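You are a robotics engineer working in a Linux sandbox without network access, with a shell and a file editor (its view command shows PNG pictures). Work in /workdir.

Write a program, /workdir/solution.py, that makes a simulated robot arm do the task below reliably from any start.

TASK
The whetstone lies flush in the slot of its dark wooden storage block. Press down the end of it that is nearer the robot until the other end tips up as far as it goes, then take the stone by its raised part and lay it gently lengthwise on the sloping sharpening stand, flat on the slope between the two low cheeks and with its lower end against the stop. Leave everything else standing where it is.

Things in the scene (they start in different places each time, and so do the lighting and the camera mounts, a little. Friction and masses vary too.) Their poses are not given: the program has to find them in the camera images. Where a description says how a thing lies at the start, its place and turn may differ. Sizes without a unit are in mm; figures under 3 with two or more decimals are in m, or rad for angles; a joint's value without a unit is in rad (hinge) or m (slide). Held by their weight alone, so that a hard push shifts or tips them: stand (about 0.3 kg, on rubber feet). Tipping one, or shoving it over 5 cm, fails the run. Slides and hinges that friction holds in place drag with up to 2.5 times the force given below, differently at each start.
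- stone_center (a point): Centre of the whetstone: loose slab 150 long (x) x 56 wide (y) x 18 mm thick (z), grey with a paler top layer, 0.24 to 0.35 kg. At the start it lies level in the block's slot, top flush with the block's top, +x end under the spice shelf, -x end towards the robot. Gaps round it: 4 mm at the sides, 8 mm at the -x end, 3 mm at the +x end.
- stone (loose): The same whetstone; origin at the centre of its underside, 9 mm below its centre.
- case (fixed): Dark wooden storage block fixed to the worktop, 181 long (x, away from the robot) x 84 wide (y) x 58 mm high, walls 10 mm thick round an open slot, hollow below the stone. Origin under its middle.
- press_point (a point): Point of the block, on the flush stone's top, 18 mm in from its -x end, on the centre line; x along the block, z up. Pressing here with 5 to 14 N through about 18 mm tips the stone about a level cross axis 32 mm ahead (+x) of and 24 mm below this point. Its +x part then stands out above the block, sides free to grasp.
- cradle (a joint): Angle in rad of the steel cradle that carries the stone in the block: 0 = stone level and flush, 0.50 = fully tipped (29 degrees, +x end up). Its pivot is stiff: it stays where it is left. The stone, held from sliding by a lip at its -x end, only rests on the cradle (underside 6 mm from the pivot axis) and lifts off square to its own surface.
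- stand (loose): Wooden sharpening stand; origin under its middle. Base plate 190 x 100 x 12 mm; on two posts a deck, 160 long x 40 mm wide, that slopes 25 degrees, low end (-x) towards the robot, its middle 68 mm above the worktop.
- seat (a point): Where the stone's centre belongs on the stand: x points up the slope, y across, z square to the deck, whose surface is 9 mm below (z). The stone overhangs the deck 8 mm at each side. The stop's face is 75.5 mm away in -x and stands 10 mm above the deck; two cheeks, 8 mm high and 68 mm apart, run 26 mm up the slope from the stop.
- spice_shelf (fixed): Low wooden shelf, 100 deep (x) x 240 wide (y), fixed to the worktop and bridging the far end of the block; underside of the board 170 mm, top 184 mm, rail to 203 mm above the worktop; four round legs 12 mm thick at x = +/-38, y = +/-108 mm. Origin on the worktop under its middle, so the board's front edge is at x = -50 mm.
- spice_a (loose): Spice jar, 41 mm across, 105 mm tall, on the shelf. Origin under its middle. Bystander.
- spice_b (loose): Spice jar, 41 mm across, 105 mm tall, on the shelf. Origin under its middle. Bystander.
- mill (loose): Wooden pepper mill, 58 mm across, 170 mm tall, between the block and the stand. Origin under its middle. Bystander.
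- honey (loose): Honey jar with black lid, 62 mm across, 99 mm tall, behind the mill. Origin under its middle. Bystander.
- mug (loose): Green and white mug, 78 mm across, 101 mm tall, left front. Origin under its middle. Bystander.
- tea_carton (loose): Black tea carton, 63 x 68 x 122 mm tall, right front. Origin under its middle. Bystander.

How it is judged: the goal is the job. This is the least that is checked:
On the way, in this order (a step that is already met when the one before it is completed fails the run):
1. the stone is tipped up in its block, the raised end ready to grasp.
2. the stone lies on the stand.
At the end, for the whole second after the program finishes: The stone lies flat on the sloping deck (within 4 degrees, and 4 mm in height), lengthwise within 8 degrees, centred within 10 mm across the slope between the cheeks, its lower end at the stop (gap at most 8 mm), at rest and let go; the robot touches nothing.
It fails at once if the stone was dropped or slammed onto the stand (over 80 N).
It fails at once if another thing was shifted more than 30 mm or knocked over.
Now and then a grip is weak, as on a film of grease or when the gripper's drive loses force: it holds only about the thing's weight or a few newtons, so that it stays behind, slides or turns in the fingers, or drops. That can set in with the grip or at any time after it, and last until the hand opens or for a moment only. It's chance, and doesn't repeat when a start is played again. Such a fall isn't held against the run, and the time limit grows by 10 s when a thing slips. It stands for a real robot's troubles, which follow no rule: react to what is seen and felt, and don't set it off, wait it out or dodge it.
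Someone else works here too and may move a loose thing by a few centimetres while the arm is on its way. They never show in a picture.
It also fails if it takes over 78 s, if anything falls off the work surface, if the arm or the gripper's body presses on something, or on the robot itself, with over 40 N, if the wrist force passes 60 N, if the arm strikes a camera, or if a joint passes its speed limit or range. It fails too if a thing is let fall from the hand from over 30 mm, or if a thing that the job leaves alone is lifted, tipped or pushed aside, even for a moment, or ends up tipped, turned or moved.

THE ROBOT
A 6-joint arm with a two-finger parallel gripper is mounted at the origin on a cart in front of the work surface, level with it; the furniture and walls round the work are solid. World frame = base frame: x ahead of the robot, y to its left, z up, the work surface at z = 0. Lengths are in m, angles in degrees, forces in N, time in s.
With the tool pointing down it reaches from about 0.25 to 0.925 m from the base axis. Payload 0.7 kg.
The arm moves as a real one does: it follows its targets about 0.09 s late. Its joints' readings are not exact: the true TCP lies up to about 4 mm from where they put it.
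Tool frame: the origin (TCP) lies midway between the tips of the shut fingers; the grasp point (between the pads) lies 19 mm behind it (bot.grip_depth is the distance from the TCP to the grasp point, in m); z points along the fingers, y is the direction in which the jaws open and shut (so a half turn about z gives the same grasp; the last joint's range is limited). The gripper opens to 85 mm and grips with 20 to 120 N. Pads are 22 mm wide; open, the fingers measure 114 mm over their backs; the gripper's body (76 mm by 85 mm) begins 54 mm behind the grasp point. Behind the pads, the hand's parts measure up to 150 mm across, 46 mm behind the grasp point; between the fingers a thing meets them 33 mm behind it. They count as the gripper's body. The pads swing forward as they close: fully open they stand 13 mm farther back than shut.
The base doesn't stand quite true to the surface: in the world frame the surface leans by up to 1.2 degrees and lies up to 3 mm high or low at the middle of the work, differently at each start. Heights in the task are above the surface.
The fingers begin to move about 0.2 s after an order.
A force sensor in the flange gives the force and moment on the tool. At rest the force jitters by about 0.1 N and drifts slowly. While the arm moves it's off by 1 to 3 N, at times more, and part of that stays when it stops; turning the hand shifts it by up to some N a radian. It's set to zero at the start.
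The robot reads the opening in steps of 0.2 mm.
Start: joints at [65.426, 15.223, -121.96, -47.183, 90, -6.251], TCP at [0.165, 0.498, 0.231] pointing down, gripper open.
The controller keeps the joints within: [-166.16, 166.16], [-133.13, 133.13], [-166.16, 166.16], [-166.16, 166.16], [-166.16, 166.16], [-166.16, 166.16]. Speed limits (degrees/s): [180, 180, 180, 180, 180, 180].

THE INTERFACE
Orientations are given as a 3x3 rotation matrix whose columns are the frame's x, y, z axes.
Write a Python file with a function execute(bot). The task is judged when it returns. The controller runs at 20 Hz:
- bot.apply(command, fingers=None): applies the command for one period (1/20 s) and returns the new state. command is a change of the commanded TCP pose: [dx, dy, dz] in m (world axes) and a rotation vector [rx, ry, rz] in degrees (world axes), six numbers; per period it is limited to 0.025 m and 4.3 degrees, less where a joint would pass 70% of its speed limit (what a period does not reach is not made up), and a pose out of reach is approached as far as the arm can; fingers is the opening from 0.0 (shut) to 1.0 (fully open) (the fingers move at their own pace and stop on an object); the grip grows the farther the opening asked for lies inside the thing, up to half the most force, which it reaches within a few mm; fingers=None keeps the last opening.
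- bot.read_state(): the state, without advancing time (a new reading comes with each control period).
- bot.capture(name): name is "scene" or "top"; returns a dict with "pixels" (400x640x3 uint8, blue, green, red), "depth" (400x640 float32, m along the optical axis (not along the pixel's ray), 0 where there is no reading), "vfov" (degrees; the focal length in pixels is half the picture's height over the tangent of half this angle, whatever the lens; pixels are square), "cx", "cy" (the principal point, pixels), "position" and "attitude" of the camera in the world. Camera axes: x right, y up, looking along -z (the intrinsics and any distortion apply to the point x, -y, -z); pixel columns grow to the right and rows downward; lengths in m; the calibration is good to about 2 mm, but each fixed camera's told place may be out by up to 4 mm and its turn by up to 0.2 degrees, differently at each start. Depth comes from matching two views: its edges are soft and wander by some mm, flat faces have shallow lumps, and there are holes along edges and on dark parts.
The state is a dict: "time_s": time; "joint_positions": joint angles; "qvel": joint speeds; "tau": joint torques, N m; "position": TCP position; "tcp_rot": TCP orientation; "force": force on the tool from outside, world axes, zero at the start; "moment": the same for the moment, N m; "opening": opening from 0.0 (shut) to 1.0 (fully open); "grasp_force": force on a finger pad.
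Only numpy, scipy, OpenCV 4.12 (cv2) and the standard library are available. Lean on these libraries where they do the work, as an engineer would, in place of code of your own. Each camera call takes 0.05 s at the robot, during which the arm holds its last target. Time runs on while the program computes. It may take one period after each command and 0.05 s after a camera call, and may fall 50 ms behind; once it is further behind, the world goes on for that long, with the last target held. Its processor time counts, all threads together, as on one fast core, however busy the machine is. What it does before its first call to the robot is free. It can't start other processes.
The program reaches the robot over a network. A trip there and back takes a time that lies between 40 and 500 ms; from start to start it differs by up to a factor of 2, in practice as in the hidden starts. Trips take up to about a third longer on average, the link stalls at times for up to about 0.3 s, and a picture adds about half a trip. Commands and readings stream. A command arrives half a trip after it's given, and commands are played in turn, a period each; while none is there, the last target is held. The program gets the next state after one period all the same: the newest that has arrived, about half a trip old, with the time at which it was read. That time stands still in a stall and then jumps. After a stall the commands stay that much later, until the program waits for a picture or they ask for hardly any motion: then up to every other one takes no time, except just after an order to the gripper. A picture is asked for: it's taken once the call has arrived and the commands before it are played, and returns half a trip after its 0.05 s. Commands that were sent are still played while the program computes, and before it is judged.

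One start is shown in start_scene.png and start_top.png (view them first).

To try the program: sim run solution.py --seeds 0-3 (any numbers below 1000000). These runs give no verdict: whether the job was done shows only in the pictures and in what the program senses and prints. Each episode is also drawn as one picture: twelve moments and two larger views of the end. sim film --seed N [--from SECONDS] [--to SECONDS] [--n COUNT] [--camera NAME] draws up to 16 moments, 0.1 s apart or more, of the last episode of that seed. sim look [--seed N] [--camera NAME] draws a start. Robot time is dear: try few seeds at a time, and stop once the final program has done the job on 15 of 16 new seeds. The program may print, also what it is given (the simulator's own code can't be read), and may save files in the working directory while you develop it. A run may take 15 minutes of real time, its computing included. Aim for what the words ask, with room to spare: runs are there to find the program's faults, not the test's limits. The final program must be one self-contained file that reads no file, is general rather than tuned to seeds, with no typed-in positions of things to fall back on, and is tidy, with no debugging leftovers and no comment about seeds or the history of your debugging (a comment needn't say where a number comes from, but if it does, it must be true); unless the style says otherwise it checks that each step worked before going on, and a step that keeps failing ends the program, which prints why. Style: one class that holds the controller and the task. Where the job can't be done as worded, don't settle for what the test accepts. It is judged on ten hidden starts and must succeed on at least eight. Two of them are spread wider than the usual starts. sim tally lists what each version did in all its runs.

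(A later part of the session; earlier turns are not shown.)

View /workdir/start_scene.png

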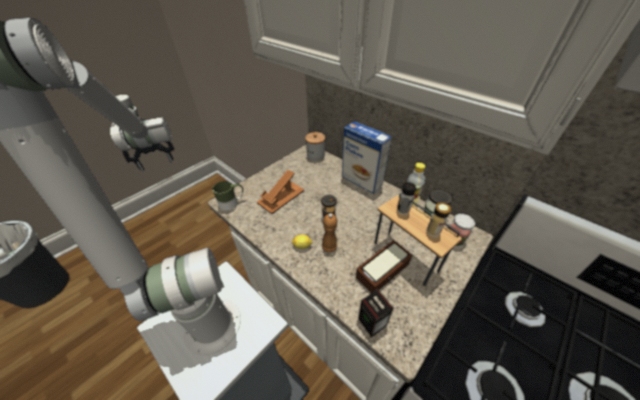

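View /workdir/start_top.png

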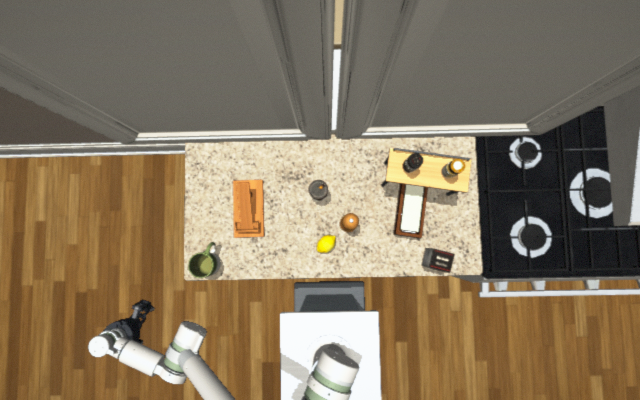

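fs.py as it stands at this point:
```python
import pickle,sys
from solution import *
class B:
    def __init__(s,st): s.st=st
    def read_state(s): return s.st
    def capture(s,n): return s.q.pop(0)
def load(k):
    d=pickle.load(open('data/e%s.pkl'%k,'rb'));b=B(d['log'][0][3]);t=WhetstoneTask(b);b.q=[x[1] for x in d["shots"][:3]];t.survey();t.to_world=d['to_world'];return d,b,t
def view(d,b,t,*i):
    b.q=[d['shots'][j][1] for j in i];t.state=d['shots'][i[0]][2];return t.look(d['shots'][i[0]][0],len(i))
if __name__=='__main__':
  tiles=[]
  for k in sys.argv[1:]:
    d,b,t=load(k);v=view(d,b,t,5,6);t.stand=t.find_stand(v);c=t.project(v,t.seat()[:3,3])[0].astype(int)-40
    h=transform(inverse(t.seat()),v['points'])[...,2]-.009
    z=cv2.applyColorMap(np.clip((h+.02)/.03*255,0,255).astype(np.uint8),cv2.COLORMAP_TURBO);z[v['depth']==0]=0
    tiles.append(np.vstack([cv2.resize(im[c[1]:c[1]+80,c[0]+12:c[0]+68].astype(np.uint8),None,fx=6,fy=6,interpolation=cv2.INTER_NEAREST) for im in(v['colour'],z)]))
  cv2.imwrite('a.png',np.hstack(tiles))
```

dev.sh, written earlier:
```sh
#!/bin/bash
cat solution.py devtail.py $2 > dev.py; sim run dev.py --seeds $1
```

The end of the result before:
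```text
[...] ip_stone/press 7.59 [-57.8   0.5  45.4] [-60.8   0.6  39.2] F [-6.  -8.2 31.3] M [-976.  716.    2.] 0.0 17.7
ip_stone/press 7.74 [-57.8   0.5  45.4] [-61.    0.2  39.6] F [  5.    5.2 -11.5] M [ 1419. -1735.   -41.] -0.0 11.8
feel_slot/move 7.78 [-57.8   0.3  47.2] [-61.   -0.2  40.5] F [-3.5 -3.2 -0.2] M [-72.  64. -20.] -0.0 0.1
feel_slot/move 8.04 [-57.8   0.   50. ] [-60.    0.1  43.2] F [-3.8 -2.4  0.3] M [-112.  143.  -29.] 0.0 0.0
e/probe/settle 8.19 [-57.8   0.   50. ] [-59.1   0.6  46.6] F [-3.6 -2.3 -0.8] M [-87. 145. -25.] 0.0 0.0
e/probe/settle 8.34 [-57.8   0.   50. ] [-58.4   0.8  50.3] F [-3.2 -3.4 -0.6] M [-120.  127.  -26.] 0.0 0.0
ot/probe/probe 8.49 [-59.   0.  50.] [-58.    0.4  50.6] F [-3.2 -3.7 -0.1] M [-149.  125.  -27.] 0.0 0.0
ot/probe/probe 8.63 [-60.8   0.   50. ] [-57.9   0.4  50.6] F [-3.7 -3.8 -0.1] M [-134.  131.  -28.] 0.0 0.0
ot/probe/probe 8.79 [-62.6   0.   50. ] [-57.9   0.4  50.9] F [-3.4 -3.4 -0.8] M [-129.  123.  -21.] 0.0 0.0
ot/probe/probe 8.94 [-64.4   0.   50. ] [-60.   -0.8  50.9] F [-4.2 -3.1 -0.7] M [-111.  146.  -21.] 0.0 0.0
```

```bash
cd /workdir; cat > t10.py <<'E'
from fs import *
import glob,os
np.set_printoptions(suppress=True,precision=1,linewidth=220,legacy='1.25')
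seen=set();R=[]
for f in sorted(glob.glob('data/e*.pkl'),key=os.path.getmtime)[9:]:
    d=pickle.load(open(f,'rb'));key=tuple((d['B'][:2,3]*200).round())
    if key in seen: continue
    seen.add(key);b=B(d['log'][0][3]);t=WhetstoneTask(b);b.q=[x[1] for x in d['shots'][:3]];t.survey()
    a=(t.camera_fix['top']@t.to_world)[:3,3]*1e3;c=(t.camera_fix['top']@d['to_world'])[:3,3]*1e3;R.append(np.r_[c,c-a,a[:2]*2]);print(f,R[-1])
R=np.array(R);print(R.mean(0),R.std(0))
E
OMP_NUM_THREADS=1 python3 t10.py
```

```text
data/e58990.pkl [ 1.1  0.4  0.2  0.5  1.5  0.2  1.1 -2.2]
data/e44747.pkl [ 4.8  3.  -0.3  3.6  3.5 -0.3  2.3 -1.1]
data/e54989.pkl [-8.1 -0.5 -1.5 -3.3  0.2 -1.5 -9.5 -1.5]
data/e28767.pkl [-1.3 -1.8  4.1 -2.4  0.3  4.1  2.2 -4.2]
data/e46437.pkl [ 2.1  2.5 -0.3 -1.6  2.4 -0.3  7.5  0.2]
data/e38238.pkl [ 1.7 -1.2 -4.2  1.2 -0.1 -4.2  0.9 -2.2]
data/e43422.pkl [ 1.2 -0.5 -4.3  0.2  2.7 -4.3  1.9 -6.3]
data/e61372.pkl [-4.4  0.1  4.  -2.5  1.8  4.  -3.7 -3.3]
data/e13412.pkl [2.4 1.7 0.6 0.1 1.5 0.6 4.6 0.3]
data/e64992.pkl [-0.2  4.3 -2.1 -2.5  2.3 -2.1  4.5  4. ]
data/e5169.pkl [-3.9 -4.2  2.7  1.1 -0.8  2.7 -9.9 -6.8]
data/e60694.pkl [-2.3 -2.8  5.2 -2.7  0.6  5.2  0.7 -6.8]
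data/e18796.pkl [-3.8 -1.9 -5.4 -2.   1.  -5.4 -3.6 -5.8]
data/e40213.pkl [ 0.3  2.7 -0.7  3.1  3.4 -0.7 -5.6 -1.5]
data/e43084.pkl [-1.   2.1 -3.2  0.5  1.7 -3.2 -3.2  0.7]
data/e51289.pkl [-0.2  7.3 -6.3  1.9  8.6 -6.3 -4.2 -2.6]
data/e26050.pkl [ 2.1 -3.7 -3.5  1.7 -0.9 -3.5  0.7 -5.6]
data/e22332.pkl [ 2.5  3.8  4.2  5.2  5.5  4.2 -5.5 -3.5]
data/e52636.pkl [ 5.5 -0.   1.8  5.  -0.5  1.8  1.   0.8]
data/e49963.pkl [ -3.2   4.1  -4.2   9.1   1.3  -4.2 -24.6   5.6]
data/e6515.pkl [ 3.   1.4  8.7  0.8  3.   8.7  4.5 -3.2]
data/e46887.pkl [-0.1 -2.3 -4.7 -0.4 -0.6 -4.7  0.7 -3.4]
data/e32615.pkl [-7.   0.3 -3.2 -3.1  0.8 -3.2 -7.7 -1.1]
data/e14383.pkl [ 4.2  3.7 -6.3  1.1  3.7 -6.3  6.2  0.1]
data/e49190.pkl [-1.5 -6.4 -0.1 -0.8 -2.  -0.1 -1.4 -8.8]
data/e61209.pkl [-2.   1.9 -4.7 -1.4  5.7 -4.7 -1.2 -7.5]
[-0.3  0.5 -0.9  0.5  1.8 -0.9 -1.6 -2.5] [3.3 3.  3.9 2.9 2.3 3.9 6.5 3.4]
```

```bash
cd /workdir && wc solution.py && cat -n solution.py | sed -n 1,420p
```

```bash
cd /workdir && cat -n solution.py | sed -n 421,900p; cat dev.sh ed.py devtail.py
```

```text
  924  5889 47722 solution.py
     1	"""Tip a whetstone up in its block, take it out and lay it on the sharpening stand.
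     2	
     3	Poses are 4x4 matrices in the surface frame: the world frame, levelled onto the
     4	worktop as the top camera sees it. The hand frame lies at the TCP, with z back up
     5	the fingers and y across the jaws. Units are m, rad, N and s.
     6	"""
     7	from collections import deque
     8	from itertools import product
     9	
    10	import cv2
    11	import numpy as np
    12	from scipy import ndimage
    13	from scipy.optimize import least_squares, nnls
    14	from scipy.spatial import cKDTree
    15	from scipy.spatial.transform import Rotation
    16	
    17	MM = 1e-3
    18	DEG = np.pi / 180
    19	PERIOD = 0.05
    20	
    21	# Stone, block and stand.
    22	STONE_HALF = np.array([75, 28, 9]) * MM
    23	BLOCK_HALF = np.array([90.5, 42, 29]) * MM
    24	BLOCK_TOP = 58 * MM
    25	SLOT_END = -80.5 * MM
    26	LIP = 2 * MM                    # the cradle's bright lip lengthens the stone's image
    27	STONE_IN_BLOCK = np.array([2.5, 0, 49]) * MM
    28	PIVOT = np.array([-22.5, 0, 34]) * MM
    29	FULL_TIP = 0.5
    30	SHELF_UNDERSIDE = 170 * MM
    31	BASE_HALF = np.array([95, 50, 6]) * MM
    32	DECK_HEIGHT = 68 * MM
    33	SLOPE = 25 * DEG
    34	SEAT_ON_DECK = np.array([0, 0, 9]) * MM
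    35	CHEEK_LENGTH = 26 * MM
    36	
    37	# Laying the stone: its low edge leads, touches down clear of the cheeks and slides to the stop.
    38	LOW_EDGE = STONE_HALF * [-1, 0, -1]
    39	LEAD = 2.5 * DEG
    40	START_GAP = CHEEK_LENGTH + 8 * MM
    41	SLIDE_HEIGHT = 3.5 * MM
    42	
    43	# Arm and hand.
    44	SHOULDER_HEIGHT, UPPER_ARM, FOREARM = 0.255, 0.461, 0.344
    45	SIDE_OFFSET, WRIST_LINK, TOOL_LENGTH = 0.057, 0.167, 0.216
    46	JOINT_SPEED = 85 * DEG          # well below the rate at which the controller cuts commands short
    47	WRIST_RANGE = (0.18, 0.78)      # allowed distance from the shoulder to the fourth joint
    48	TOOL_TO_HAND = np.diag([1.0, -1.0, -1.0, 1.0])
    49	STROKE = 85 * MM
    50	OPEN, GRIP, SHUT = 76 * MM, 36 * MM, 0.0
    51	PAD_HALF = 11 * MM
    52	TIP_EDGE = 7.5 * MM             # from the fingertip's middle to where it meets the tipped stone
    53	SLOT_DEPTH = 8 * MM             # how deep the shut fingers feel for the slot's walls
    54	SLOT_PLAY = 20 * MM             # their travel at that depth, from the middle to a side wall
    55	SENSOR_HEIGHT = 0.18            # of the force sensor above the TCP
    56	TIP_SETBACK = 4.7 * MM          # fingertips behind the TCP at the stone's width
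    57	WRENCH_NOISE = np.repeat([0.5, 0.025], 3)
    58	FIRM_GRIP = 30.0
    59	
    60	# The plan-view grid on which things are searched for.
    61	GRID_MIN, GRID_MAX, CELL = np.array([0.18, -0.56]), np.array([0.90, 0.56]), 4 * MM
    62	
    63	
    64	def frame(xyz=(0, 0, 0), yaw=0.0, pitch=0.0, roll=0.0):
    65	    """A pose; positive pitch raises its +x end."""
    66	    pose = np.eye(4)
    67	    pose[:3, :3] = Rotation.from_euler("ZYX", [yaw, -pitch, roll]).as_matrix()
    68	    pose[:3, 3] = xyz
    69	    return pose
    70	
    71	
    72	def angles(pose):
    73	    """Yaw, pitch and roll, as frame() takes them."""
    74	    return Rotation.from_matrix(pose[:3, :3]).as_euler("ZYX") * [1, -1, 1]
    75	
    76	
    77	def inverse(pose):
    78	    return np.linalg.inv(pose)
    79	
    80	
    81	def transform(pose, points):
    82	    return np.asarray(points) @ pose[:3, :3].T + pose[:3, 3]
    83	
    84	
    85	def shifted(pose, offset):
    86	    result = pose.copy()
    87	    result[:3, 3] += offset
    88	    return result
    89	
    90	
    91	def at_height(pose, z):
    92	    return shifted(pose, [0, 0, z - pose[2, 3]])
    93	
    94	
    95	def pitch_about(point, pitch):
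    96	    return frame(point, pitch=pitch) @ frame(-np.asarray(point))
    97	
    98	
    99	def box_distance(pose, half, points):
   100	    """Signed distance of points from a box."""
   101	    excess = abs(transform(inverse(pose), points)) - half
   102	    return np.linalg.norm(np.maximum(excess, 0), axis=-1) + np.minimum(excess.max(-1), 0)
   103	
   104	
   105	def outline(half_x, half_y, z):
   106	    """Points along a rectangle's edges, and their outward normals."""
   107	    points, normals = [], []
   108	    for side in (-1, 1):
   109	        for x in np.arange(6 * MM - half_x, half_x - 5 * MM, 4 * MM):
   110	            points.append((x, side * half_y, z))
   111	            normals.append((0, side, 0))
   112	        for y in np.arange(6 * MM - half_y, half_y - 5 * MM, 4 * MM):
   113	            points.append((side * half_x, y, z))
   114	            normals.append((side, 0, 0))
   115	    return np.array(points), np.array(normals, float)
   116	
   117	
   118	class WhetstoneTask:
   119	    """The arm's controller, the perception and the steps of the job."""
   120	
   121	    def __init__(self, bot):
   122	        self.bot = bot
   123	        self.state = bot.read_state()
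   124	        self.wrenches = deque([np.zeros(6)], maxlen=8)
   125	        self.rest_wrench = np.zeros(6)
   126	        self.stale_periods = 0
   127	        self.jaw = STROKE                   # commanded opening
   128	        self.target = self.tool_pose()      # commanded hand pose, world frame
   129	        self.home = self.target
   130	        self.to_world = np.eye(4)           # surface frame -> world frame
   131	        self.camera_fix = {}                # world frame as a camera has it -> surface frame
   132	        self.block = self.stand = self.obstacles = None
   133	        self.hold = None                    # hand pose in the stone's frame
   134	
   135	    # ------------------------------------------------------------------ the job
   136	
   137	    def run(self):
   138	        self.survey()
   139	        stone = self.tip_stone(calibrate=True)
   140	        for _ in range(5):
   141	            if self.pick_up(stone):
   142	                self.lay_on_stand()
   143	            self.withdraw()
   144	            stone, top = self.look_for_stone()
   145	            if self.is_seated(stone):
   146	                print("The stone lies on the stand.")
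   147	                return
   148	            print("The stone is not seated; taking it again.")
   149	            self.map_obstacles(top, self.look("scene"), stone)
   150	            in_block = inverse(self.block) @ stone
   151	            if np.linalg.norm(in_block[:3, 3] - STONE_IN_BLOCK) < 12 * MM and angles(in_block)[1] < FULL_TIP - 8 * DEG:
   152	                stone = self.tip_stone(calibrate=False)
   153	        raise RuntimeError("the stone is still not on the stand after five attempts")
   154	
   155	    def survey(self):
   156	        """Find the block, the stand and everything that is in the way."""
   157	        top, scene = self.look("top", shots=2), self.look("scene")
   158	        self.block = self.find_block(top)
   159	        self.stand = self.find_stand(top)
   160	        if self.stand is None:
   161	            raise RuntimeError("the stand was not found")
   162	
   163	        # Both cameras see the stone, which ties the scene camera to the top one.
   164	        # The arm starts out from the mean of their two calibrations.
   165	        seen, share = self.fit_block(scene, self.block)
   166	        mismatch = self.block[:3, 3] - seen[:3, 3] if share > 0.5 else np.zeros(3)
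   167	        self.camera_fix["scene"] = frame(mismatch) @ self.camera_fix["scene"]
   168	        scene["points"] += mismatch
   169	        self.to_world = inverse(self.camera_fix["top"]) @ frame(-mismatch / 2)
   170	        self.map_obstacles(top, scene, self.block @ frame(STONE_IN_BLOCK))
   171	
   172	    def tip_stone(self, calibrate):
   173	        """Press the near end down to the cradle's stop; returns the stone's pose."""
   174	        self.set_fingers(SHUT)
   175	        for attempt in range(3):
   176	            finger_x = (-56 if attempt == 0 else -60) * MM
   177	            self.travel(self.block @ frame((finger_x, 0, BLOCK_TOP + 14 * MM)))
   178	            touch = self.probe(-self.block[:3, 2], 40 * MM, 12 * MM, force=2.5, retreat=0)
   179	            if touch is None:
   180	                raise RuntimeError("the fingers did not meet the stone in its block")
   181	            if calibrate and attempt == 0:
   182	                self.correct_calibration([0, 0, self.hand_in(self.block, touch)[2] - BLOCK_TOP])
   183	            bottom = self.press()
   184	            if bottom[2] < BLOCK_TOP - 12 * MM:
   185	                bottom -= self.feel_slot(bottom)
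   186	            self.move(at_height(self.goal(), BLOCK_TOP + 20 * MM), speed=0.1)
   187	
   188	            # The stone's top passes under the fingertip, at a fixed distance from the pivot.
   189	            x, _, z = bottom + [TIP_EDGE, 0, 0] - PIVOT
   190	            tip = np.arctan2(-x, z) - np.arccos(min(1, (BLOCK_TOP - PIVOT[2]) / np.hypot(x, z)))
   191	            print(f"Tipped the stone by {tip / DEG:.0f} degrees.")
   192	            if tip > FULL_TIP - 3 * DEG:
   193	                return self.block @ pitch_about(PIVOT, FULL_TIP) @ frame(STONE_IN_BLOCK)
   194	        raise RuntimeError("the stone would not tip all the way")
   195	
   196	    def press(self):
   197	        """Follow the stone's end round the pivot until it stops; returns the deepest TCP place."""
   198	        start = self.hand_in(self.block)
   199	        lever = start + [TIP_EDGE, 0, 0] - PIVOT
   200	        lever[2] = BLOCK_TOP - PIVOT[2]
   201	        tip, give, drag = 0.0, 0.0, []
   202	        deepest = start
   203	        for _ in range(140):
   204	            force = self.load()[:3] @ self.block[:3, :3]
   205	            here = self.hand_in(self.block)
   206	            deepest = min(deepest, here, key=lambda p: p[2])
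   207	            depth = BLOCK_TOP - here[2]
   208	            if depth < 13 * MM:
   209	                drag.append(force[2])
   210	            limit = max(drag[-10:], default=10.0) + 8 if depth >= 13 * MM else np.inf
   211	            if force[2] > limit or np.linalg.norm(force) > 45 or tip > 1.0:
   212	                break
   213	            if not self.stale_periods:
   214	                tip += 0.02 if depth < 12 * MM and force[2] < 28 else 0.008
   215	                # Pushing towards the pivot would jam the cradle, so yield along the block.
   216	                give = np.clip(give + 0.03 * MM * (force[0] - 0.1 * force[2]), -4 * MM, 4 * MM)
   217	            turn = frame(pitch=min(tip, FULL_TIP))[:3, :3]
   218	            offset = turn @ lever - lever + [give, 0, -33 * MM * max(tip - FULL_TIP, 0)]
   219	            self.step(self.block @ frame(start + offset))
   220	        self.step(self.block @ frame(deepest + [3 * MM, 0, 6 * MM]))
   221	        for _ in range(5):
   222	            self.step()
   223	            deepest = min(deepest, self.hand_in(self.block), key=lambda p: p[2])
   224	        return deepest
   225	
   226	    def feel_slot(self, bottom):
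   227	        """Touch two of the slot's walls with the shut fingers, to tie the arm to the cameras."""
   228	        z = BLOCK_TOP - SLOT_DEPTH
   229	
   230	        def wall(x, y, direction):
   231	            self.move(self.block @ frame((x, y, z)), speed=0.1)
   232	            touch = self.probe(direction, 26 * MM, 12 * MM, force=1.5)
   233	            if touch is None:
   234	                raise RuntimeError("the fingers found no wall in the block's slot")
   235	            return self.hand_in(self.block, touch)
   236	
   237	        end = wall(bottom[0] + 3 * MM, 0, -self.block[:3, 0])[0]
   238	        x = end + 5 * MM
   239	        side = max((1, -1), key=lambda s: self.room([self.block @ frame((x, s * SLOT_PLAY, BLOCK_TOP + 20 * MM))]))
   240	        middle = wall(x, side * 7 * MM, side * self.block[:3, 1])[1] - side * SLOT_PLAY
   241	        error = np.array([end - PAD_HALF - SLOT_END, middle, 0])
   242	        if abs(error).max() > 12 * MM:
   243	            raise RuntimeError("the block's slot is not where the cameras put it")
   244	        self.move(self.block @ frame((x, middle, z + 2 * MM)), speed=0.1)
   245	        self.correct_calibration(error)
   246	        return error
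   247	
   248	    def pick_up(self, stone):
   249	        """Grip the stone and lift it clear; False if it did not come along."""
   250	        # Depth gives the roll of so narrow a face only to some degrees, and the pads square it up.
   251	        yaw, pitch, roll = angles(stone)
   252	        stone = frame(stone[:3, 3], yaw, pitch, roll if abs(roll) > 10 * DEG else 0)
   253	        if stone[2, 3] < STONE_HALF[2] + 4 * MM and abs(pitch) < 3 * DEG:
   254	            stone = frame((*stone[:2, 3], STONE_HALF[2]), yaw)
   255	        self.set_fingers(OPEN)
   256	        self.hold = self.plan_grasp(stone)
   257	        grasp = stone @ self.hold
   258	        self.travel(grasp @ frame((0, 0, 40 * MM)))
   259	        self.settle()
   260	        self.zero_sensor()
   261	        if not self.move(grasp, speed=0.06, until=lambda: self.resistance(-grasp[:3, 2]) > 5):
   262	            print("The fingers met something beside the stone.")
   263	            return False
   264	        self.settle()
   265	        for _ in range(3):
   266	            self.set_fingers(GRIP, wait=0.8)
   267	            if self.grip_is_firm():
   268	                break
   269	            print("The grip is not firm; gripping again.")
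   270	            self.set_fingers(OPEN, wait=0.6)
   271	        else:
   272	            return False
   273	
   274	        # Straight up: square to its face, the stone's low end would catch the block's wall.
   275	        lifted = shifted(grasp, [0, 0, 56 * MM] + 2 * MM * stone[:3, 0])
   276	        if self.move(lifted, speed=0.07, until=lambda: not self.grip_is_firm()):
   277	            return True
   278	        print("The grip failed while lifting.")
   279	        self.settle()
   280	        if self.stone_in_hand():
   281	            self.probe(np.array([0, 0, -1.0]), self.goal()[2, 3] - grasp[2, 3], 25 * MM, force=4.0)
   282	        return False
   283	
   284	    def lay_on_stand(self):
   285	        """Carry the stone over and lay it down; it is let go only where the deck was felt."""
   286	        for last_try in (False, True):
   287	            if not self.carry_to_stand():
   288	                return
   289	            if self.touch_down() and (self.slide_to_stop() or (last_try and self.stone_in_hand())):
   290	                self.set_down()
   291	                return
   292	            self.move(shifted(self.goal(), [0, 0, 50 * MM]), speed=0.1)
   293	        if self.stone_in_hand():
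   294	            raise RuntimeError("the stone could not be brought down onto the deck")
   295	
   296	    def carry_to_stand(self):
   297	        """Bring the stone just above the deck, wherever that is by now; False if it was lost."""
   298	        doubted, back = False, 30 * MM
   299	        for _ in range(5):
   300	            arrived = self.stone_in_hand() and self.move(*self.plan_route(self.hover_pose(back), loaded=True),
   301	                                                         speed=0.25, until=lambda: not self.stone_in_hand())
   302	            self.settle()
   303	            if not self.stone_in_hand():
   304	                print("The stone slipped out of the hand.")
   305	                return False
   306	            if not arrived:
   307	                continue
   308	            scene, top = self.look("scene"), self.look("top")
   309	            stand = self.find_stand(top)
   310	            if stand is None:
   311	                back += 30 * MM
   312	                continue
   313	            confirmed = doubted and np.linalg.norm((stand - self.stand)[:3, 3]) < 4 * MM
   314	            self.stand = stand
   315	            self.hold = self.centred_hold(top, self.find_hold(top, scene))
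   316	            near = self.hand_over_deck(START_GAP, 24 * MM, self.landing_tilt())
   317	            self.zero_sensor()
   318	            if not self.move(shifted(near, [0, 0, 20 * MM]), near, speed=0.11,
   319	                             until=lambda: np.linalg.norm(self.load()[:3]) > 5):
   320	                print("The stone met the stand early; looking again.")
   321	                self.move(shifted(self.goal(), [0, 0, 40 * MM]), speed=0.15)
   322	                continue
   323	            if confirmed or not self.stand_has_moved(self.look("top")):
   324	                return True
   325	            print("The stand seems to have moved; looking again.")
   326	            doubted = True
   327	        raise RuntimeError("the stand cannot be found at rest")
   328	
   329	    def touch_down(self):
   330	        """Feel the deck above the cheeks with the stone's low edge, and hover just over it."""
   331	        normal, tilt = self.seat()[:3, 2], self.landing_tilt()
   332	        touch = self.probe(-normal, 38 * MM, 8 * MM, force=1.5, at=self.low_edge(), hurry=15 * MM, retreat=SLIDE_HEIGHT)
   333	        if touch is None or not self.stone_in_hand():
   334	            print("The stone did not meet the deck.")
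   335	            return False
   336	        height = (touch - self.hand_over_deck(START_GAP, 0, tilt))[:3, 3] @ normal
   337	        if height > 7 * MM:
   338	            print("An early touch: the stone has turned in the fingers.")
   339	            turn = np.arcsin(min(1, (height - 2 * MM) / (self.hold[0, 3] - LOW_EDGE[0])))
   340	            self.hold = self.turned_hold(turn)
   341	            tilt, height = tilt + turn, 2 * MM
   342	        if tilt > LEAD:
   343	            levelling = [self.hand_over_deck(START_GAP, height + SLIDE_HEIGHT, t) for t in np.linspace(tilt, LEAD, 6)]
   344	            if self.room(levelling) < 0:
   345	                raise RuntimeError("the stone has swung too far to be levelled on the stand")
   346	            self.move(*levelling, speed=0.06)
   347	        return True
   348	
   349	    def slide_to_stop(self):
   350	        """Move the stone down the slope, between the cheeks; False if the stop was not felt."""
   351	        seat = self.seat()
   352	        up_slope, across, normal = seat[:3, :3].T
   353	        edge, sideways = self.low_edge(), np.array([0, STONE_HALF[1], 0])
   354	        contacts = [(-up_slope, edge + sideways), (-up_slope, edge - sideways),
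   355	                    (across, edge), (-across, edge), (-normal, edge)]
   356	
   357	        def gap_at(hand):
   358	            return transform(inverse(seat) @ hand, edge)[0] - LOW_EDGE[0]
   359	
   360	        previous = np.inf
   361	        for _ in range(4):
   362	            gap = gap_at(self.hand())
   363	            touch = self.probe(-up_slope, gap + 12 * MM, 6.5 * MM, force=0.9, at=edge, hurry=gap - 6 * MM, retreat=0.5 * MM)
   364	            if touch is None or not self.stone_in_hand():
   365	                self.move(shifted(self.goal(), (12 * MM - gap_at(self.goal())) * up_slope), speed=0.05)
   366	                break
   367	            gap = gap_at(touch)
   368	            if gap < 7 * MM or (gap < CHEEK_LENGTH - 9 * MM and previous - gap < 5 * MM):
   369	                return True
   370	            self.step()
   371	            left, right = self.resistances(contacts)[:2]
   372	            if gap > CHEEK_LENGTH - 12 * MM and abs(left - right) > 1.0:
   373	                print("The stone met a cheek; moving it over.")
   374	                dodge = np.copysign(4 * MM, right - left) * across
   375	            else:
   376	                dodge = 0.7 * MM * normal       # it may only have brushed the deck
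   377	            self.move(shifted(self.goal(), 5 * MM * up_slope + dodge), speed=0.05)
   378	            previous = gap
   379	        print("The stone did not reach the stop.")
   380	        return False
   381	
   382	    def set_down(self):
   383	        """Lower both ends of the stone, each until it rests on the deck."""
   384	        up_slope, _, normal = self.seat()[:3, :3].T
   385	        high_edge = transform(inverse(self.hold), STONE_HALF * [1, 0, -1])
   386	        contacts = [(-normal, self.low_edge()), (-normal, high_edge), (-up_slope, self.low_edge())]
   387	        start = self.goal() @ inverse(self.hold)
   388	        speed, limit = np.array([4, 9]) * MM, np.array([9, 22]) * MM
   389	        lowered, resting = np.zeros(2), np.zeros(2, bool)
   390	        recent = deque(maxlen=4)
   391	        for _ in range(70):
   392	            recent.append(self.resistances(contacts)[:2])
   393	            landing = ~resting & (recent[-1] > 1.8)
   394	            lowered -= landing * speed * 0.12       # the arm lags behind its target
   395	            resting = (resting | landing) & (np.max(recent, 0) > 1.2)
   396	            if ((resting & (np.min(recent, 0) > 0.8)) | (lowered >= limit)).all():
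   397	                return
   398	            if not self.stale_periods:
   399	                lowered = np.minimum(lowered + ~resting * speed * PERIOD, limit)
   400	            pitch = (lowered[0] - lowered[1]) / (2 * STONE_HALF[0])
   401	            self.step(shifted(start, -lowered[0] * normal) @ pitch_about(LOW_EDGE, pitch) @ self.hold)
   402	
   403	    def withdraw(self):
   404	        """Let go and back out along the fingers."""
   405	        self.set_fingers(OPEN, wait=0.6)
   406	        self.move(self.goal() @ frame((0, 0, 50 * MM)), speed=0.12)
   407	
   408	    def look_for_stone(self):
   409	        """Go back to the start, out of the cameras' way; returns the stone's pose and the top view."""
   410	        self.travel(inverse(self.to_world) @ self.home)
   411	        for _ in range(3):
   412	            top = self.look("top", shots=2)
   413	            stand, stone = self.find_stand(top), self.find_stone(top)
   414	            if stand is not None and stone is not None:
   415	                self.stand = stand
   416	                return stone, top
   417	        raise RuntimeError("the stand, or the stone lying on a broad face, cannot be seen")
   418	
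   419	    def is_seated(self, stone):
   420	        error = inverse(self.seat()) @ stone
```

```text
   421	        gap, aside, _ = (transform(error, LOW_EDGE) - LOW_EDGE) / MM
   422	        height = error[2, 3] / MM
   423	        yaw, pitch, roll = angles(error) / DEG
   424	        print(f"The stone's low end is {gap:.1f} mm from the stop and {aside:.1f} mm aside, its middle {height:.1f} mm "
   425	              f"above the seat; yaw {yaw:.1f}, pitch {pitch:.1f}, roll {roll:.1f} degrees.")
   426	        return -3 < gap < 6 and abs(aside) < 8 and abs(height) < 4.5 and abs(yaw) < 6 and abs(pitch) < 4 and abs(roll) < 11
   427	
   428	    def seat(self):
   429	        return self.stand @ frame((0, 0, DECK_HEIGHT), pitch=SLOPE) @ frame(SEAT_ON_DECK)
   430	
   431	    def low_edge(self):
   432	        return transform(inverse(self.hold), LOW_EDGE)
   433	
   434	    def turned_hold(self, turn):
   435	        """The hold after the stone's low end has swung down between the pads."""
   436	        return pitch_about([self.hold[0, 3], 0, 0], -turn) @ self.hold
   437	
   438	    def hand_over_deck(self, gap, height, tilt):
   439	        """The hand pose that puts the stone's low edge this far from the stop and the deck."""
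   440	        return self.seat() @ frame((gap, 0, height)) @ pitch_about(LOW_EDGE, tilt) @ self.hold
   441	
   442	    def landing_tilt(self):
   443	        """The stone's tilt to the deck as it lands: a dangling stone is levelled only after that."""
   444	        return max(LEAD, angles(self.hand() @ inverse(self.hold))[1] - SLOPE - 8 * DEG)
   445	
   446	    def hover_pose(self, back):
   447	        """Where the hand leaves the stand's far half in view, even a dangling stone clear of it."""
   448	        yaw, pitch, _ = angles(self.seat() @ self.hold)
   449	        return frame(transform(self.stand, (-back, 0, 0.18 + back)), yaw, pitch)
   450	
   451	    # ------------------------------------------------------------------ planning
   452	
   453	    def plan_grasp(self, stone):
   454	        """The hold with most room, both where the stone lies and on the stand."""
   455	        best_score, best = -np.inf, None
   456	        for along, lean, rise in product((0, 12, 24, 32, 38, 46, -12), (-8, 0, -16, 10, -26, 22), (0, 4)):
   457	            hold = frame((along * MM, 0, (rise - 9) * MM), pitch=lean * DEG) @ frame((0, 0, -TIP_SETBACK))
   458	            cost = 0.004 * abs(along) + 0.004 * abs(lean + 8) + 0.04 * rise
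   459	            if 1 - cost <= best_score:
   460	                continue
   461	            grasp, laid = stone @ hold, self.seat() @ hold
   462	            room = self.room([grasp, grasp @ frame((0, 0, 40 * MM)), shifted(grasp, [0, 0, 56 * MM]),
   463	                              laid, shifted(laid, 33 * MM * self.seat()[:3, 0])])
   464	            if room > 0.3 and min(room, 1) - cost > best_score:
   465	                best_score, best = min(room, 1) - cost, hold
   466	        if best is None:
   467	            raise RuntimeError("there is no room to grip the stone where it lies")
   468	        return best
   469	
   470	    def plan_route(self, goal, loaded=False):
   471	        """Waypoints to the goal: straight if that is free, else up, across and down."""
   472	        start = self.goal()
   473	        routes = [[goal]]
   474	        for height, via_x, back in product((0.2, 0.24, 0.28, 0.32), (0.54, 0.5, 0.46, 0.42), (0.028, 0.0, 0.05)):
   475	            exit_pose = shifted(start, -back * frame(yaw=angles(start)[0])[:3, 0] + [0, 0, 0.4 * back])
   476	            first, last = (at_height(p, max(height, p[2, 3])) for p in (exit_pose, goal))
   477	            line = self.interpolate([first, last], 10 * MM)[1]
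   478	            across = [line[len(line) // 4], line[3 * len(line) // 4]]
   479	            if abs(first[1, 3] - last[1, 3]) > 0.2:
   480	                across = [shifted(p, [np.sqrt(max(via_x ** 2 - 0.4 * p[1, 3] ** 2, 0)) - p[0, 3], 0, 0])
   481	                          if start[0, 3] > 0.3 < goal[0, 3] else p for p in across]
   482	            routes.append([exit_pose, first, *across, last, goal])
   483	
   484	        # A route need not be roomier than its own ends.
   485	        wanted = min(1.4, 0.9 * self.room([start, goal], loaded))
   486	        best_room, best = -np.inf, None
   487	        for route in routes:
   488	            poses = self.interpolate([start, *route], 25 * MM)[1]
   489	            between = [p for p in poses if min(np.linalg.norm((p - e)[:3, 3]) for e in (start, goal)) > 0.06]
   490	            room = min(self.room(poses, loaded) / max(wanted, 0.1), self.room(between, loaded, dangling=loaded) / 1.4)
   491	            if room >= 1:
   492	                return route
   493	            if room > best_room:
   494	                best_room, best = room, route
   495	        if best_room < 0.3:
   496	            raise RuntimeError("there is no free way for the hand")
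   497	        return best
   498	
   499	    def room(self, hands, loaded=False, dangling=False):
   500	        """Least clearance of the hand, wrist and load over some poses; 1 is comfortable."""
   501	        if not len(hands):
   502	            return np.inf
   503	        hands = np.array(hands)
   504	        spheres = [(x, s * y, z, 0) for x in (-11, 0, 11) for s in (-1, 1) for y in (29, 40, 52) for z in (5, 28)]
   505	        spheres += [(0, s * (47 if self.jaw == SHUT else 55), z, 18) for s in (-1, 1) for z in (58, 80, 100)]
   506	        spheres += [(0, 0, z, r) for z, r in ((98, 36), (118, 44), (140, 44), (180, 30), (210, 30), (238, 30))]
   507	        spheres = np.array(spheres) * MM
   508	        if loaded:
   509	            load = np.array(list(product(np.linspace(-66, 66, 8), (-19, 0, 19), [0]))) * MM
   510	            for turn in (0, 35 * DEG, 70 * DEG) if dangling else (0,):
   511	                centres = transform(inverse(self.turned_hold(turn)), load)
   512	                spheres = np.vstack([spheres, np.c_[centres, np.full(len(load), 10 * MM)]])
   513	        centres = spheres[:, :3] @ hands[:, :3, :3].transpose(0, 2, 1) + hands[:, None, :3, 3]
   514	
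   515	        fifth, fourth, side, reach, _ = self.arm(hands)
   516	        if reach.min() < WRIST_RANGE[0] or reach.max() > WRIST_RANGE[1]:
   517	            return -1.0
   518	        wrist = [fifth + t * (fourth - fifth) for t in (0.2, 0.4, 0.6, 0.8)] + [fourth - d * side for d in (0, 0.03, 0.06, 0.09)]
   519	        centres = np.concatenate([centres, np.stack(wrist, 1)], 1)
   520	        radii = np.r_[spheres[:, 3], [30 * MM] * 4, [38 * MM] * 4]
   521	
   522	        # Modelled things are known more exactly than those taken from the depth pictures.
   523	        modelled = np.minimum.reduce([centres[..., 2]] + [box_distance(*box, centres) for box in self.fixtures()])
   524	        mapped = self.obstacles.query(centres, distance_upper_bound=0.08)[0]
   525	        return min((modelled - radii).min() / (4 * MM), (mapped - radii).min() / (18 * MM))
   526	
   527	    @staticmethod
   528	    def arm(hands):
   529	        """For each hand pose: the fifth and fourth joints' places, the fourth's axis, its
   530	        distance from the shoulder, and the first four joint angles (each up to an offset)."""
   531	        fifth = hands[:, :3, 3] + TOOL_LENGTH * hands[:, :3, 2]
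   532	        heading = np.arctan2(fifth[:, 1], fifth[:, 0]) - np.arcsin(SIDE_OFFSET / np.hypot(fifth[:, 0], fifth[:, 1]))
   533	        side = np.c_[-np.sin(heading), np.cos(heading), np.zeros(len(hands))]
   534	        link = np.cross(hands[:, :3, 2], side)
   535	        link /= np.linalg.norm(link, axis=1, keepdims=True)
   536	        fourth = fifth + WRIST_LINK * link
   537	        out, up = np.cross(fourth, side)[:, 2], fourth[:, 2] - SHOULDER_HEIGHT
   538	        reach = np.hypot(out, up)
   539	        elbow = np.arccos(np.clip((reach ** 2 - UPPER_ARM ** 2 - FOREARM ** 2) / (2 * UPPER_ARM * FOREARM), -1, 1))
   540	        shoulder = np.arctan2(out, up) - np.arctan2(FOREARM * np.sin(elbow), UPPER_ARM + FOREARM * np.cos(elbow))
   541	        return fifth, fourth, side, reach, np.c_[heading, shoulder, elbow, np.arcsin(link[:, 2]) - shoulder - elbow]
   542	
   543	    def fixtures(self):
   544	        """The block and the stand, as (pose, half size) boxes."""
   545	        seat = self.seat()
   546	        return [(self.block @ frame((0, 0, BLOCK_HALF[2])), BLOCK_HALF),
   547	                (self.stand @ frame((0, 0, BASE_HALF[2])), BASE_HALF),
   548	                (seat @ frame((0, 0, -29 * MM)), np.array([82, 20, 20]) * MM),
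   549	                (seat @ frame((-68 * MM, 0, -14 * MM)), np.array([19, 42, 15]) * MM)]
   550	
   551	    # ------------------------------------------------------------------ control
   552	
   553	    def tool_pose(self):
   554	        pose = np.eye(4)
   555	        pose[:3, :3], pose[:3, 3] = self.state["tcp_rot"], self.state["position"]
   556	        return pose @ TOOL_TO_HAND
   557	
   558	    def hand(self):
   559	        return inverse(self.to_world) @ self.tool_pose()
   560	
   561	    def goal(self):
   562	        return inverse(self.to_world) @ self.target
   563	
   564	    def hand_in(self, reference, hand=None):
   565	        return transform(inverse(reference), (self.hand() if hand is None else hand)[:3, 3])
   566	
   567	    def correct_calibration(self, error):
   568	        """Take in that the block was felt this far, along its own axes, from where it was seen."""
   569	        self.to_world = self.to_world @ frame(self.block[:3, :3] @ error)
   570	
   571	    def stone_in_hand(self):
   572	        return abs(self.state["opening"] * STROKE - 2 * STONE_HALF[1]) < 6 * MM and self.state["grasp_force"] > 0.5
   573	
   574	    def grip_is_firm(self):
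   575	        return self.stone_in_hand() and self.state["grasp_force"] > FIRM_GRIP
   576	
   577	    def step(self, pose=None, fingers=None):
   578	        """Command a hand pose for one period."""
   579	        target = self.target if pose is None else self.to_world @ pose
   580	        turn = Rotation.from_matrix(target[:3, :3] @ self.target[:3, :3].T).as_rotvec(degrees=True)
   581	        previous_time = self.state["time_s"]
   582	        self.state = self.bot.apply(np.r_[(target - self.target)[:3, 3], turn], fingers)
   583	        self.target = target
   584	        self.stale_periods = self.stale_periods + 1 if self.state["time_s"] == previous_time else 0
   585	        self.wrenches.append(np.r_[self.state["force"], self.state["moment"]])
   586	
   587	    def set_fingers(self, width, wait=0.0):
   588	        self.jaw = width
   589	        self.step(fingers=width / STROKE)
   590	        end = self.state["time_s"] + wait
   591	        while self.state["time_s"] < end:
   592	            self.step()
   593	
   594	    def settle(self):
   595	        """Wait for the arm to catch up with its target and come to rest."""
   596	        for count in range(30):
   597	            previous = self.state["position"]
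   598	            self.step()
   599	            arrived = np.linalg.norm(self.state["position"] - self.target[:3, 3]) < 4.5 * MM
   600	            still = np.linalg.norm(self.state["position"] - previous) < 0.5 * MM
   601	            if count >= 3 and arrived and still and not self.stale_periods:
   602	                return
   603	
   604	    def zero_sensor(self):
   605	        """Take the present reading as no load; the sensor's offset changes as the arm moves."""
   606	        self.rest_wrench = np.mean(list(self.wrenches)[-3:], 0)
   607	
   608	    def load(self):
   609	        return self.wrenches[-1] - self.rest_wrench
   610	
   611	    def resistances(self, contacts):
   612	        """The forces against (direction, point of the hand frame) pairs that best explain the load."""
   613	        rotation = self.hand()[:3, :3]
   614	        units = np.array([-np.r_[direction, np.cross(rotation @ np.subtract(at, (0, 0, SENSOR_HEIGHT)), direction)]
   615	                          for direction, at in contacts])
   616	        return nnls((units / WRENCH_NOISE).T, self.load() / WRENCH_NOISE)[0]
   617	
   618	    def resistance(self, direction, at=(0, 0, 0)):
   619	        return self.resistances([(direction, at)])[0]
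   620	
   621	    @staticmethod
   622	    def interpolate(stops, spacing):
   623	        """Poses along straight lines between stops, as rows of place and angles and as matrices."""
   624	        ends = [np.r_[p[:3, 3], angles(p)] for p in stops]
   625	        lines = [np.linspace(a, b, 2 + int(np.linalg.norm((b - a) * [1, 1, 1, 0.2, 0.2, 0.2]) / spacing))[1:]
   626	                 for a, b in zip(ends, ends[1:])]
   627	        rows = np.vstack([ends[0], *lines])
   628	        poses = np.tile(np.eye(4), (len(rows), 1, 1))
   629	        poses[:, :3, :3] = Rotation.from_euler("ZYX", rows[:, 3:] * [1, -1, 1]).as_matrix()
   630	        poses[:, :3, 3] = rows[:, :3]
   631	        return rows, poses
   632	
   633	    def move(self, *waypoints, speed, until=None):
   634	        """Move through waypoints with rounded corners; False if `until` ended it early."""
   635	        rows, poses = self.interpolate([self.goal(), *waypoints], 10 * MM)
   636	        change = np.diff(rows, axis=0)
   637	        times = np.r_[0, np.cumsum(np.maximum.reduce([
   638	            np.linalg.norm(change[:, :3], axis=1) / speed,
   639	            np.linalg.norm(change[:, 3:], axis=1) / min(0.9, 8 * speed),
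   640	            abs(np.diff(self.arm(poses)[-1], axis=0)).max(1) / JOINT_SPEED]) + 1e-6)]
   641	        ticks = np.linspace(0, times[-1], 1 + int(np.ceil(times[-1] / PERIOD)))
   642	        rows = np.column_stack([np.interp(ticks, times, column) for column in rows.T])
   643	        rows = ndimage.uniform_filter1d(np.pad(rows, ((2, 2), (0, 0)), "edge"), 5, axis=0, mode="nearest")
   644	        limit = np.linalg.norm(self.wrenches[-1][:3]) + 25
   645	        for row in rows[1:]:
   646	            self.step(frame(row[:3], *row[3:]))
   647	            if until is not None and until():
   648	                self.step(shifted(self.goal(), np.clip((self.hand() - self.goal())[:3, 3], -0.01, 0.01)))
   649	                return False
   650	            if np.linalg.norm(self.wrenches[-1][:3]) > limit:
   651	                self.step(self.hand())
   652	                raise RuntimeError("the hand ran into something")
   653	        return True
   654	
   655	    def travel(self, goal):
   656	        self.move(*self.plan_route(goal), speed=0.35)
   657	
   658	    def probe(self, direction, distance, speed, force, at=(0, 0, 0), hurry=0.0, retreat=2 * MM):
   659	        """Advance until `force` is felt at the point `at`; returns the hand's pose then, or None.
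   660	
   661	        The first `hurry` of the way is covered faster. After a touch the target is
   662	        put `retreat` short of it.
   663	        """
   664	        self.settle()
   665	        self.zero_sensor()
   666	        start, gone = self.goal(), 0.0
< truncated lines 247-300 >
... points[(abs(points - [*middle, 0]) < [0.22, 0.42, 0.025]).all(1)]
   721	        design = np.c_[points[:, :2] - middle, np.ones(len(points))]
   722	        keep = np.ones(len(points), bool)
   723	        for tolerance in (12, 8, 5, 5):
   724	            plane = np.linalg.lstsq(design[keep], points[keep, 2], rcond=None)[0]
   725	            keep = abs(design @ plane - points[:, 2]) < tolerance * MM
   726	        return frame((*middle, plane[2]), pitch=plane[0], roll=plane[1]) @ frame((*-middle, 0))
   727	
   728	    def match_rectangle(self, view, mask, height, x_range, half_width, open_end=False, near=None):
   729	        """Score and level pose of the rectangle, at some height, that best fits a pixel mask."""
   730	        bounds = (GRID_MIN, GRID_MAX) if near is None else (near[:2, 3] - 0.17, near[:2, 3] + 0.17)
   731	        xs, ys = (np.arange(low, high, CELL) for low, high in zip(*bounds))
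   732	        cells = np.dstack(np.meshgrid(xs, ys, [height], indexing="ij"))
   733	        plan = cv2.remap(mask.astype(np.float32), self.project(view, cells)[0].astype(np.float32), None, cv2.INTER_LINEAR)
   734	        grid_x, grid_y = np.mgrid[-31:32, -31:32] * CELL
   735	        matches = []
   736	        for yaw in np.arange(-50, 51, 5) * DEG:
   737	            x, y = grid_x * np.cos(yaw) + grid_y * np.sin(yaw), grid_y * np.cos(yaw) - grid_x * np.sin(yaw)
   738	            outside = np.maximum.reduce([x_range[0] - x, x - x_range[1], abs(y) - half_width])
   739	            body, rim = outside < 0, (outside > 0) & (outside < 12 * MM) & ~(open_end & (x > x_range[1]))
   740	            kernel = (body / body.sum() - 0.6 * rim / rim.sum()).astype(np.float32)
   741	            score = cv2.filter2D(plan, -1, kernel, borderType=cv2.BORDER_CONSTANT)
   742	            i, j = np.unravel_index(score.argmax(), score.shape)
   743	            matches.append((score[i, j], xs[i], ys[j], yaw))
   744	        score, x, y, yaw = max(matches)
   745	        return score, frame((x, y, 0), yaw)
   746	
   747	    def fit_edges(self, view, image, pose, points, normals, contrast):
   748	        """Slide and turn a pose in its own plane until its edges lie where the image gets darker.
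   749	
   750	        Returns the pose and the share of the edge points that agree with it.
   751	        """
   752	        depth = np.where(view["depth"] > 0, view["depth"], np.inf)
   753	        for reach in (3.5, 2.5, 2.0):
   754	            pixels, distance = self.project(view, transform(pose, points))
   755	            outward = self.project(view, transform(pose, points + normals * MM))[0] - pixels
   756	            outward /= np.linalg.norm(outward, axis=1, keepdims=True)
   757	            steps = np.arange(-reach, reach + 0.01, 0.25)
   758	            samples = (pixels[:, None] + outward[:, None] * steps[:, None])[..., ::-1].transpose(2, 0, 1)
   759	            profile = ndimage.map_coordinates(image, samples, order=1)
   760	            in_view = ndimage.map_coordinates(depth, samples, order=0).min(1) > distance - 30 * MM
   761	            good = in_view & (profile[:, 0] - profile[:, -1] > contrast)
   762	            if good.sum() < 12:
   763	                return pose, 0.0
   764	            fall = np.maximum(-np.diff(profile), 0) ** 2
   765	            offset = fall @ (steps[1:] + steps[:-1]) / 2 / (fall.sum(1) + 1e-9)
   766	
   767	            def misfit(change):
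   768	                moved = self.project(view, transform(pose @ frame((*change[:2], 0), change[2]), points))[0]
   769	                return np.r_[(((moved - pixels) * outward).sum(1) - offset)[good], change * [80, 80, 4]]
   770	
   771	            fit = least_squares(misfit, np.zeros(3), loss="huber", f_scale=0.6, x_scale=[MM, MM, 0.01], max_nfev=10)
   772	            pose = pose @ frame((*fit.x[:2], 0), fit.x[2])
   773	        return pose, (abs(fit.fun[:-3]) < 0.8).sum() / len(points)
   774	
   775	    def find_block(self, top):
   776	        """The block's pose, from the pale stone that lies flush in it."""
   777	        colour = top["colour"]
   778	        level = ndimage.binary_closing(abs(top["points"][..., 2] - BLOCK_TOP) < 12 * MM)
   779	        pale = (colour.min(2) > 0.7 * colour.max(2)) & (colour.mean(2) > 80)
   780	        near_end = STONE_IN_BLOCK[0] - STONE_HALF[0]
   781	        score, block = self.match_rectangle(top, level & pale, BLOCK_TOP, (near_end, 30 * MM), STONE_HALF[1], True)
   782	        block, share = self.fit_block(top, block)
   783	        if score < 0.5 or share < 0.5:
   784	            raise RuntimeError("the stone was not found in its block")
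   785	        return block
   786	
   787	    def fit_block(self, view, block):
   788	        points, normals = outline(*STONE_HALF[:2], BLOCK_TOP)
   789	        points[:, 0] += STONE_IN_BLOCK[0] - LIP
   790	        clear_of_shelf = points[:, 0] < 40 * MM
   791	        return self.fit_edges(view, view["colour"].mean(2), block, points[clear_of_shelf], normals[clear_of_shelf], 25)
   792	
   793	    @staticmethod
   794	    def orange(view):
   795	        blue, green, red = cv2.split(view["colour"])
   796	        return (red - green > 0.07 * (red + green + blue)) & (green > blue)
   797	
   798	    def find_stand(self, top):
   799	        """The stand's pose from its orange base plate, which may be partly hidden; or None."""
   800	        blue, _, red = cv2.split(top["colour"])
   801	        height = top["points"][..., 2]
   802	        off_block = box_distance(self.block, BLOCK_HALF * [1, 1, 2], top["points"]) > 5 * MM
   803	        wood = self.orange(top) & (height > -8 * MM) & (height < 0.115) & off_block
   804	        hidden = ~wood & (height > 25 * MM) & off_block
   805	        score, stand = self.match_rectangle(top, wood + 0.45 * hidden, 2 * BASE_HALF[2],
   806	                                            (-BASE_HALF[0], BASE_HALF[0]), BASE_HALF[1], near=self.stand)
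   807	        points, normals = outline(*BASE_HALF[:2], 2 * BASE_HALF[2])
   808	        side_seen = ((transform(inverse(stand), top["pose"][:3, 3]) - points) * normals).sum(1) > 0
   809	        points[side_seen, 2] = 7 * MM
   810	        stand, share = self.fit_edges(top, 0.8 * red - blue, stand, points, normals, 12)
   811	        return stand if score > 0.4 and share > 0.25 else None
   812	
   813	    def stand_has_moved(self, top):
   814	        """Whether what shows of the base plate and worktop beside the hand belies the stand's pose."""
   815	        low = (top["depth"] > 0) & (abs(top["points"][..., 2] - 6 * MM) < 16 * MM)
   816	        points, wood, eye = top["points"][low], self.orange(top)[low], top["pose"][:3, 3]
   817	        on_plate = eye + (points - eye) * (2 * BASE_HALF[2] - eye[2]) / (points[:, 2:] - eye[2])
   818	        outside = (abs(transform(inverse(self.stand), on_plate)[:, :2]) - BASE_HALF[:2]).max(1)
   819	        missing = ~wood & (outside < -5 * MM) & (points[:, 2] < 8 * MM)
   820	        extra = wood & (outside > 5 * MM) & (outside < 40 * MM)
   821	        return missing.sum() + extra.sum() > 14
   822	
   823	    def find_stone(self, top):
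   824	        """The pose of the stone lying loose on one of its broad faces, or None."""
   825	        colour, points = top["colour"], top["points"]
   826	        grey = (colour.min(2) > 0.72 * colour.max(2)) & (colour.max(2) > 45)
   827	        raised = (points[..., 2] > 10 * MM) & (points[..., 2] < SHELF_UNDERSIDE)
   828	        raised &= ((points[..., :2] > GRID_MIN) & (points[..., :2] < GRID_MAX)).all(2)
   829	        mask = ndimage.binary_opening(grey & ndimage.binary_closing(raised), np.ones((4, 4)))
   830	        labels, count = ndimage.label(mask)
   831	        for label in 1 + np.argsort(-np.bincount(labels.ravel(), minlength=count + 1)[1:])[:6]:
   832	            stone = self.fit_face(points, (labels == label) & raised)
   833	            if stone is not None:
   834	                refined, share = self.fit_edges(top, colour[..., 0], stone, *outline(*STONE_HALF), 25)
   835	                return refined if share > 0.6 and np.linalg.norm((refined - stone)[:3, 3]) < 9 * MM else stone
   836	        return None
   837	
   838	    @staticmethod
   839	    def fit_face(points, region):
   840	        """The stone's pose if the largest flat patch in a pixel region is a broad face of it, else None."""
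   841	        inside = points[region]
   842	        if len(inside) < 300:
   843	            return None
   844	        a, b, c = inside[np.random.default_rng(0).integers(len(inside), size=(3, 200))]
   845	        normals = np.cross(b - a, c - a)
   846	        normals /= np.linalg.norm(normals, axis=1, keepdims=True) + 1e-12
   847	        close = abs(inside @ normals.T - (a * normals).sum(1)) < 3 * MM
   848	        best = np.argmax(close.sum(0) * (abs(normals[:, 2]) > 0.3))
   849	        middle, normal = a[best], normals[best]
   850	        for _ in range(2):
   851	            labels, count = ndimage.label(ndimage.binary_closing(region & (abs((points - middle) @ normal) < 5 * MM)))
   852	            patch = labels == 1 + np.argmax(np.bincount(labels.ravel(), minlength=2)[1:])
   853	            core = points[ndimage.binary_erosion(patch, iterations=2) & region]
   854	            if len(core) < 120:
   855	                return None
   856	            middle = core.mean(0)
   857	            along, _, normal = np.linalg.svd(core - middle, full_matrices=False)[2]
   858	        along, normal = along * np.sign(along[0]), normal * np.sign(normal[2])
   859	        face = frame(middle)
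   860	        face[:3, :3] = np.c_[along, np.cross(normal, along), normal]
   861	        low, high = np.percentile(transform(inverse(face), points[patch & region]), [1, 99], axis=0)
   862	        length, width, _ = high - low
   863	        if not (125 * MM < length < 165 * MM and 40 * MM < width < 68 * MM):
   864	            return None
   865	        return face @ frame((*(low + high)[:2] / 2, -STONE_HALF[2]))
   866	
   867	    def find_hold(self, *views):
   868	        """The hold that best explains the depth pictures: the stone may have turned or slid."""
   869	        top_face = np.array(list(product(np.linspace(-70, 70, 29), (-20, -10, 0, 10, 20), [9]))) * MM
   870	        sides = np.array(list(product(np.linspace(-70, 70, 29), (-28, 28), [0]))) * MM
   871	        points = np.vstack([top_face, sides])
   872	        hand = self.hand()
   873	        biases = np.arange(-12, 13, 2) * MM     # each camera's depth may be off as a whole
   874	
   875	        def support(hold):
   876	            total = -0.8 * abs(hold[0, 3] - self.hold[0, 3]) / MM
   877	            for view in views:
   878	                pixels, distance = self.project(view, transform(hand @ inverse(hold), points))
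   879	                beyond = (ndimage.map_coordinates(view["depth"], pixels.T[::-1], order=0) - distance)[:, None] - biases
   880	                total += (np.maximum(0, 1 - (beyond / (5 * MM)) ** 2) - 0.3 * (beyond > 20 * MM)).sum(0).max()
   881	            return total
   882	
   883	        best = max((frame((slide * MM, 0, 0)) @ self.turned_hold(turn * DEG)
   884	                    for slide, turn in product((0, 10, 20, 30), range(-12, 100, 3))), key=support)
   885	        if support(best) < support(self.hold) + 16:
   886	            return self.hold
   887	        print("The stone has shifted in the fingers.")
   888	        return best
   889	
   890	    def centred_hold(self, top, hold):
   891	        """The hold, corrected sideways by where the stone's free end shows ahead of the hand."""
   892	        points, normals = outline(*STONE_HALF)
   893	        ahead = points[:, 0] > hold[0, 3] + 8 * MM
   894	        stone = self.hand() @ inverse(hold)
   895	        seen, share = self.fit_edges(top, top["colour"][..., 0], stone, points[ahead], normals[ahead], 25)
   896	        aside = transform(inverse(stone) @ seen, points[ahead].mean(0))[1]
   897	        return shifted(hold, [0, -aside, 0]) if share > 0.7 and abs(aside) < 7 * MM else hold
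   898	
   899	    def map_obstacles(self, top, scene, stone):
   900	        """Index everything that stands on or hangs over the worktop, but for the block, stand and stone."""
#!/bin/bash
cat solution.py devtail.py $2 > dev.py; sim run dev.py --seeds $1
s=open('solution.py').read()
def rep(a,b):
    global s
    assert s.count(a)==1,(s.count(a),a)
    s=s.replace(a,b)
def span(a,b,new):
    global s
    i=s.index(a);j=s.index(b,i);s=s[:i]+new+s[j:]
def save(): open('solution.py','w').write(s)

import pickle,os,sys,time,traceback
class Rec:
    def __init__(s,bot): s.bot=bot;s.shots=[];s.task=None
    def read_state(s): return s.bot.read_state()
    def apply(s,c,f=None): return s.bot.apply(c,f)
    def capture(s,n):
        c=s.bot.capture(n);t=s.task;s.shots.append((n,c,dict(t.state),t.hand(),t.hold));return c
class Dev(WhetstoneTask):
    def step(s,pose=None,fingers=None):
        WhetstoneTask.step(s,pose,fingers)
        f=sys._getframe(1);names=[]
        while f and len(names)<9: names.append(f.f_code.co_name);f=f.f_back
        s.log.append(('/'.join(n for n in names[::-1] if hasattr(WhetstoneTask,n) and n!='run'),s.goal(),s.hand(),dict(s.state)))
    def correct_calibration(s,e):
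        print('  cal',np.round(np.array(e)*1e3,1),'t',round(s.state['time_s'],1));WhetstoneTask.correct_calibration(s,e)
    def plan_grasp(s,st):
        h=WhetstoneTask.plan_grasp(s,st);print('  grasp',(h[:3,3]*1e3).round(),(angles(h)/DEG).round(),'room',round(s.room([st@h,s.seat()@h]),2),'stone',(st[:3,3]*1e3).round(),(angles(st)/DEG).round(),'t',round(s.state['time_s'],1));return h
    def find_stand(s,v):
        r=WhetstoneTask.find_stand(s,v);print('  stand',None if r is None else ((r[:2,3]*1e3).round(1),(angles(r)[0]/DEG).round(1)),'t',round(s.state['time_s'],1));return r
    def probe(s,d,*a,**k):
        r=WhetstoneTask.probe(s,d,*a,**k)
        if r is None: print('  probe none')
        elif s.hold is not None: print('  touch',((inverse(s.seat())@r@inverse(s.hold))[:3,3]*1e3).round(1),(s.load().reshape(2,3)@s.seat()[:3,:3]).ravel().round(2),'t',round(s.state['time_s'],1))
        return r
np.set_printoptions(suppress=True,legacy="1.25")
def execute(bot):
    r=Rec(bot);t=Dev(r);r.task=t;t.log=[]
    k=int.from_bytes(os.urandom(2),'big');print('LOG',k)
    try: t.run()
    except RuntimeError as e: print('Stopped:',e)
    finally:
        pickle.dump(dict(log=t.log,shots=r.shots,B=t.block,S=t.stand,seat=t.seat(),camera_fix=t.camera_fix,to_world=t.to_world,hold=t.hold),open('/workdir/data/e%d.pkl'%k,'wb'))
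def _wd(s):
    e=inverse(s.seat())@s.hand()@inverse(s.hold);print('  release',(e[:3,3]*1e3).round(1),(angles(e)/DEG).round(1),'t',round(s.state['time_s'],1));WhetstoneTask.withdraw(s)
Dev.withdraw=_wd
def _ch(s,top,h):
    r=WhetstoneTask.centred_hold(s,top,h);print('  hold',(r[:3,3]*1e3).round(1),(angles(r)/DEG).round(1));return r
Dev.centred_hold=_ch
```

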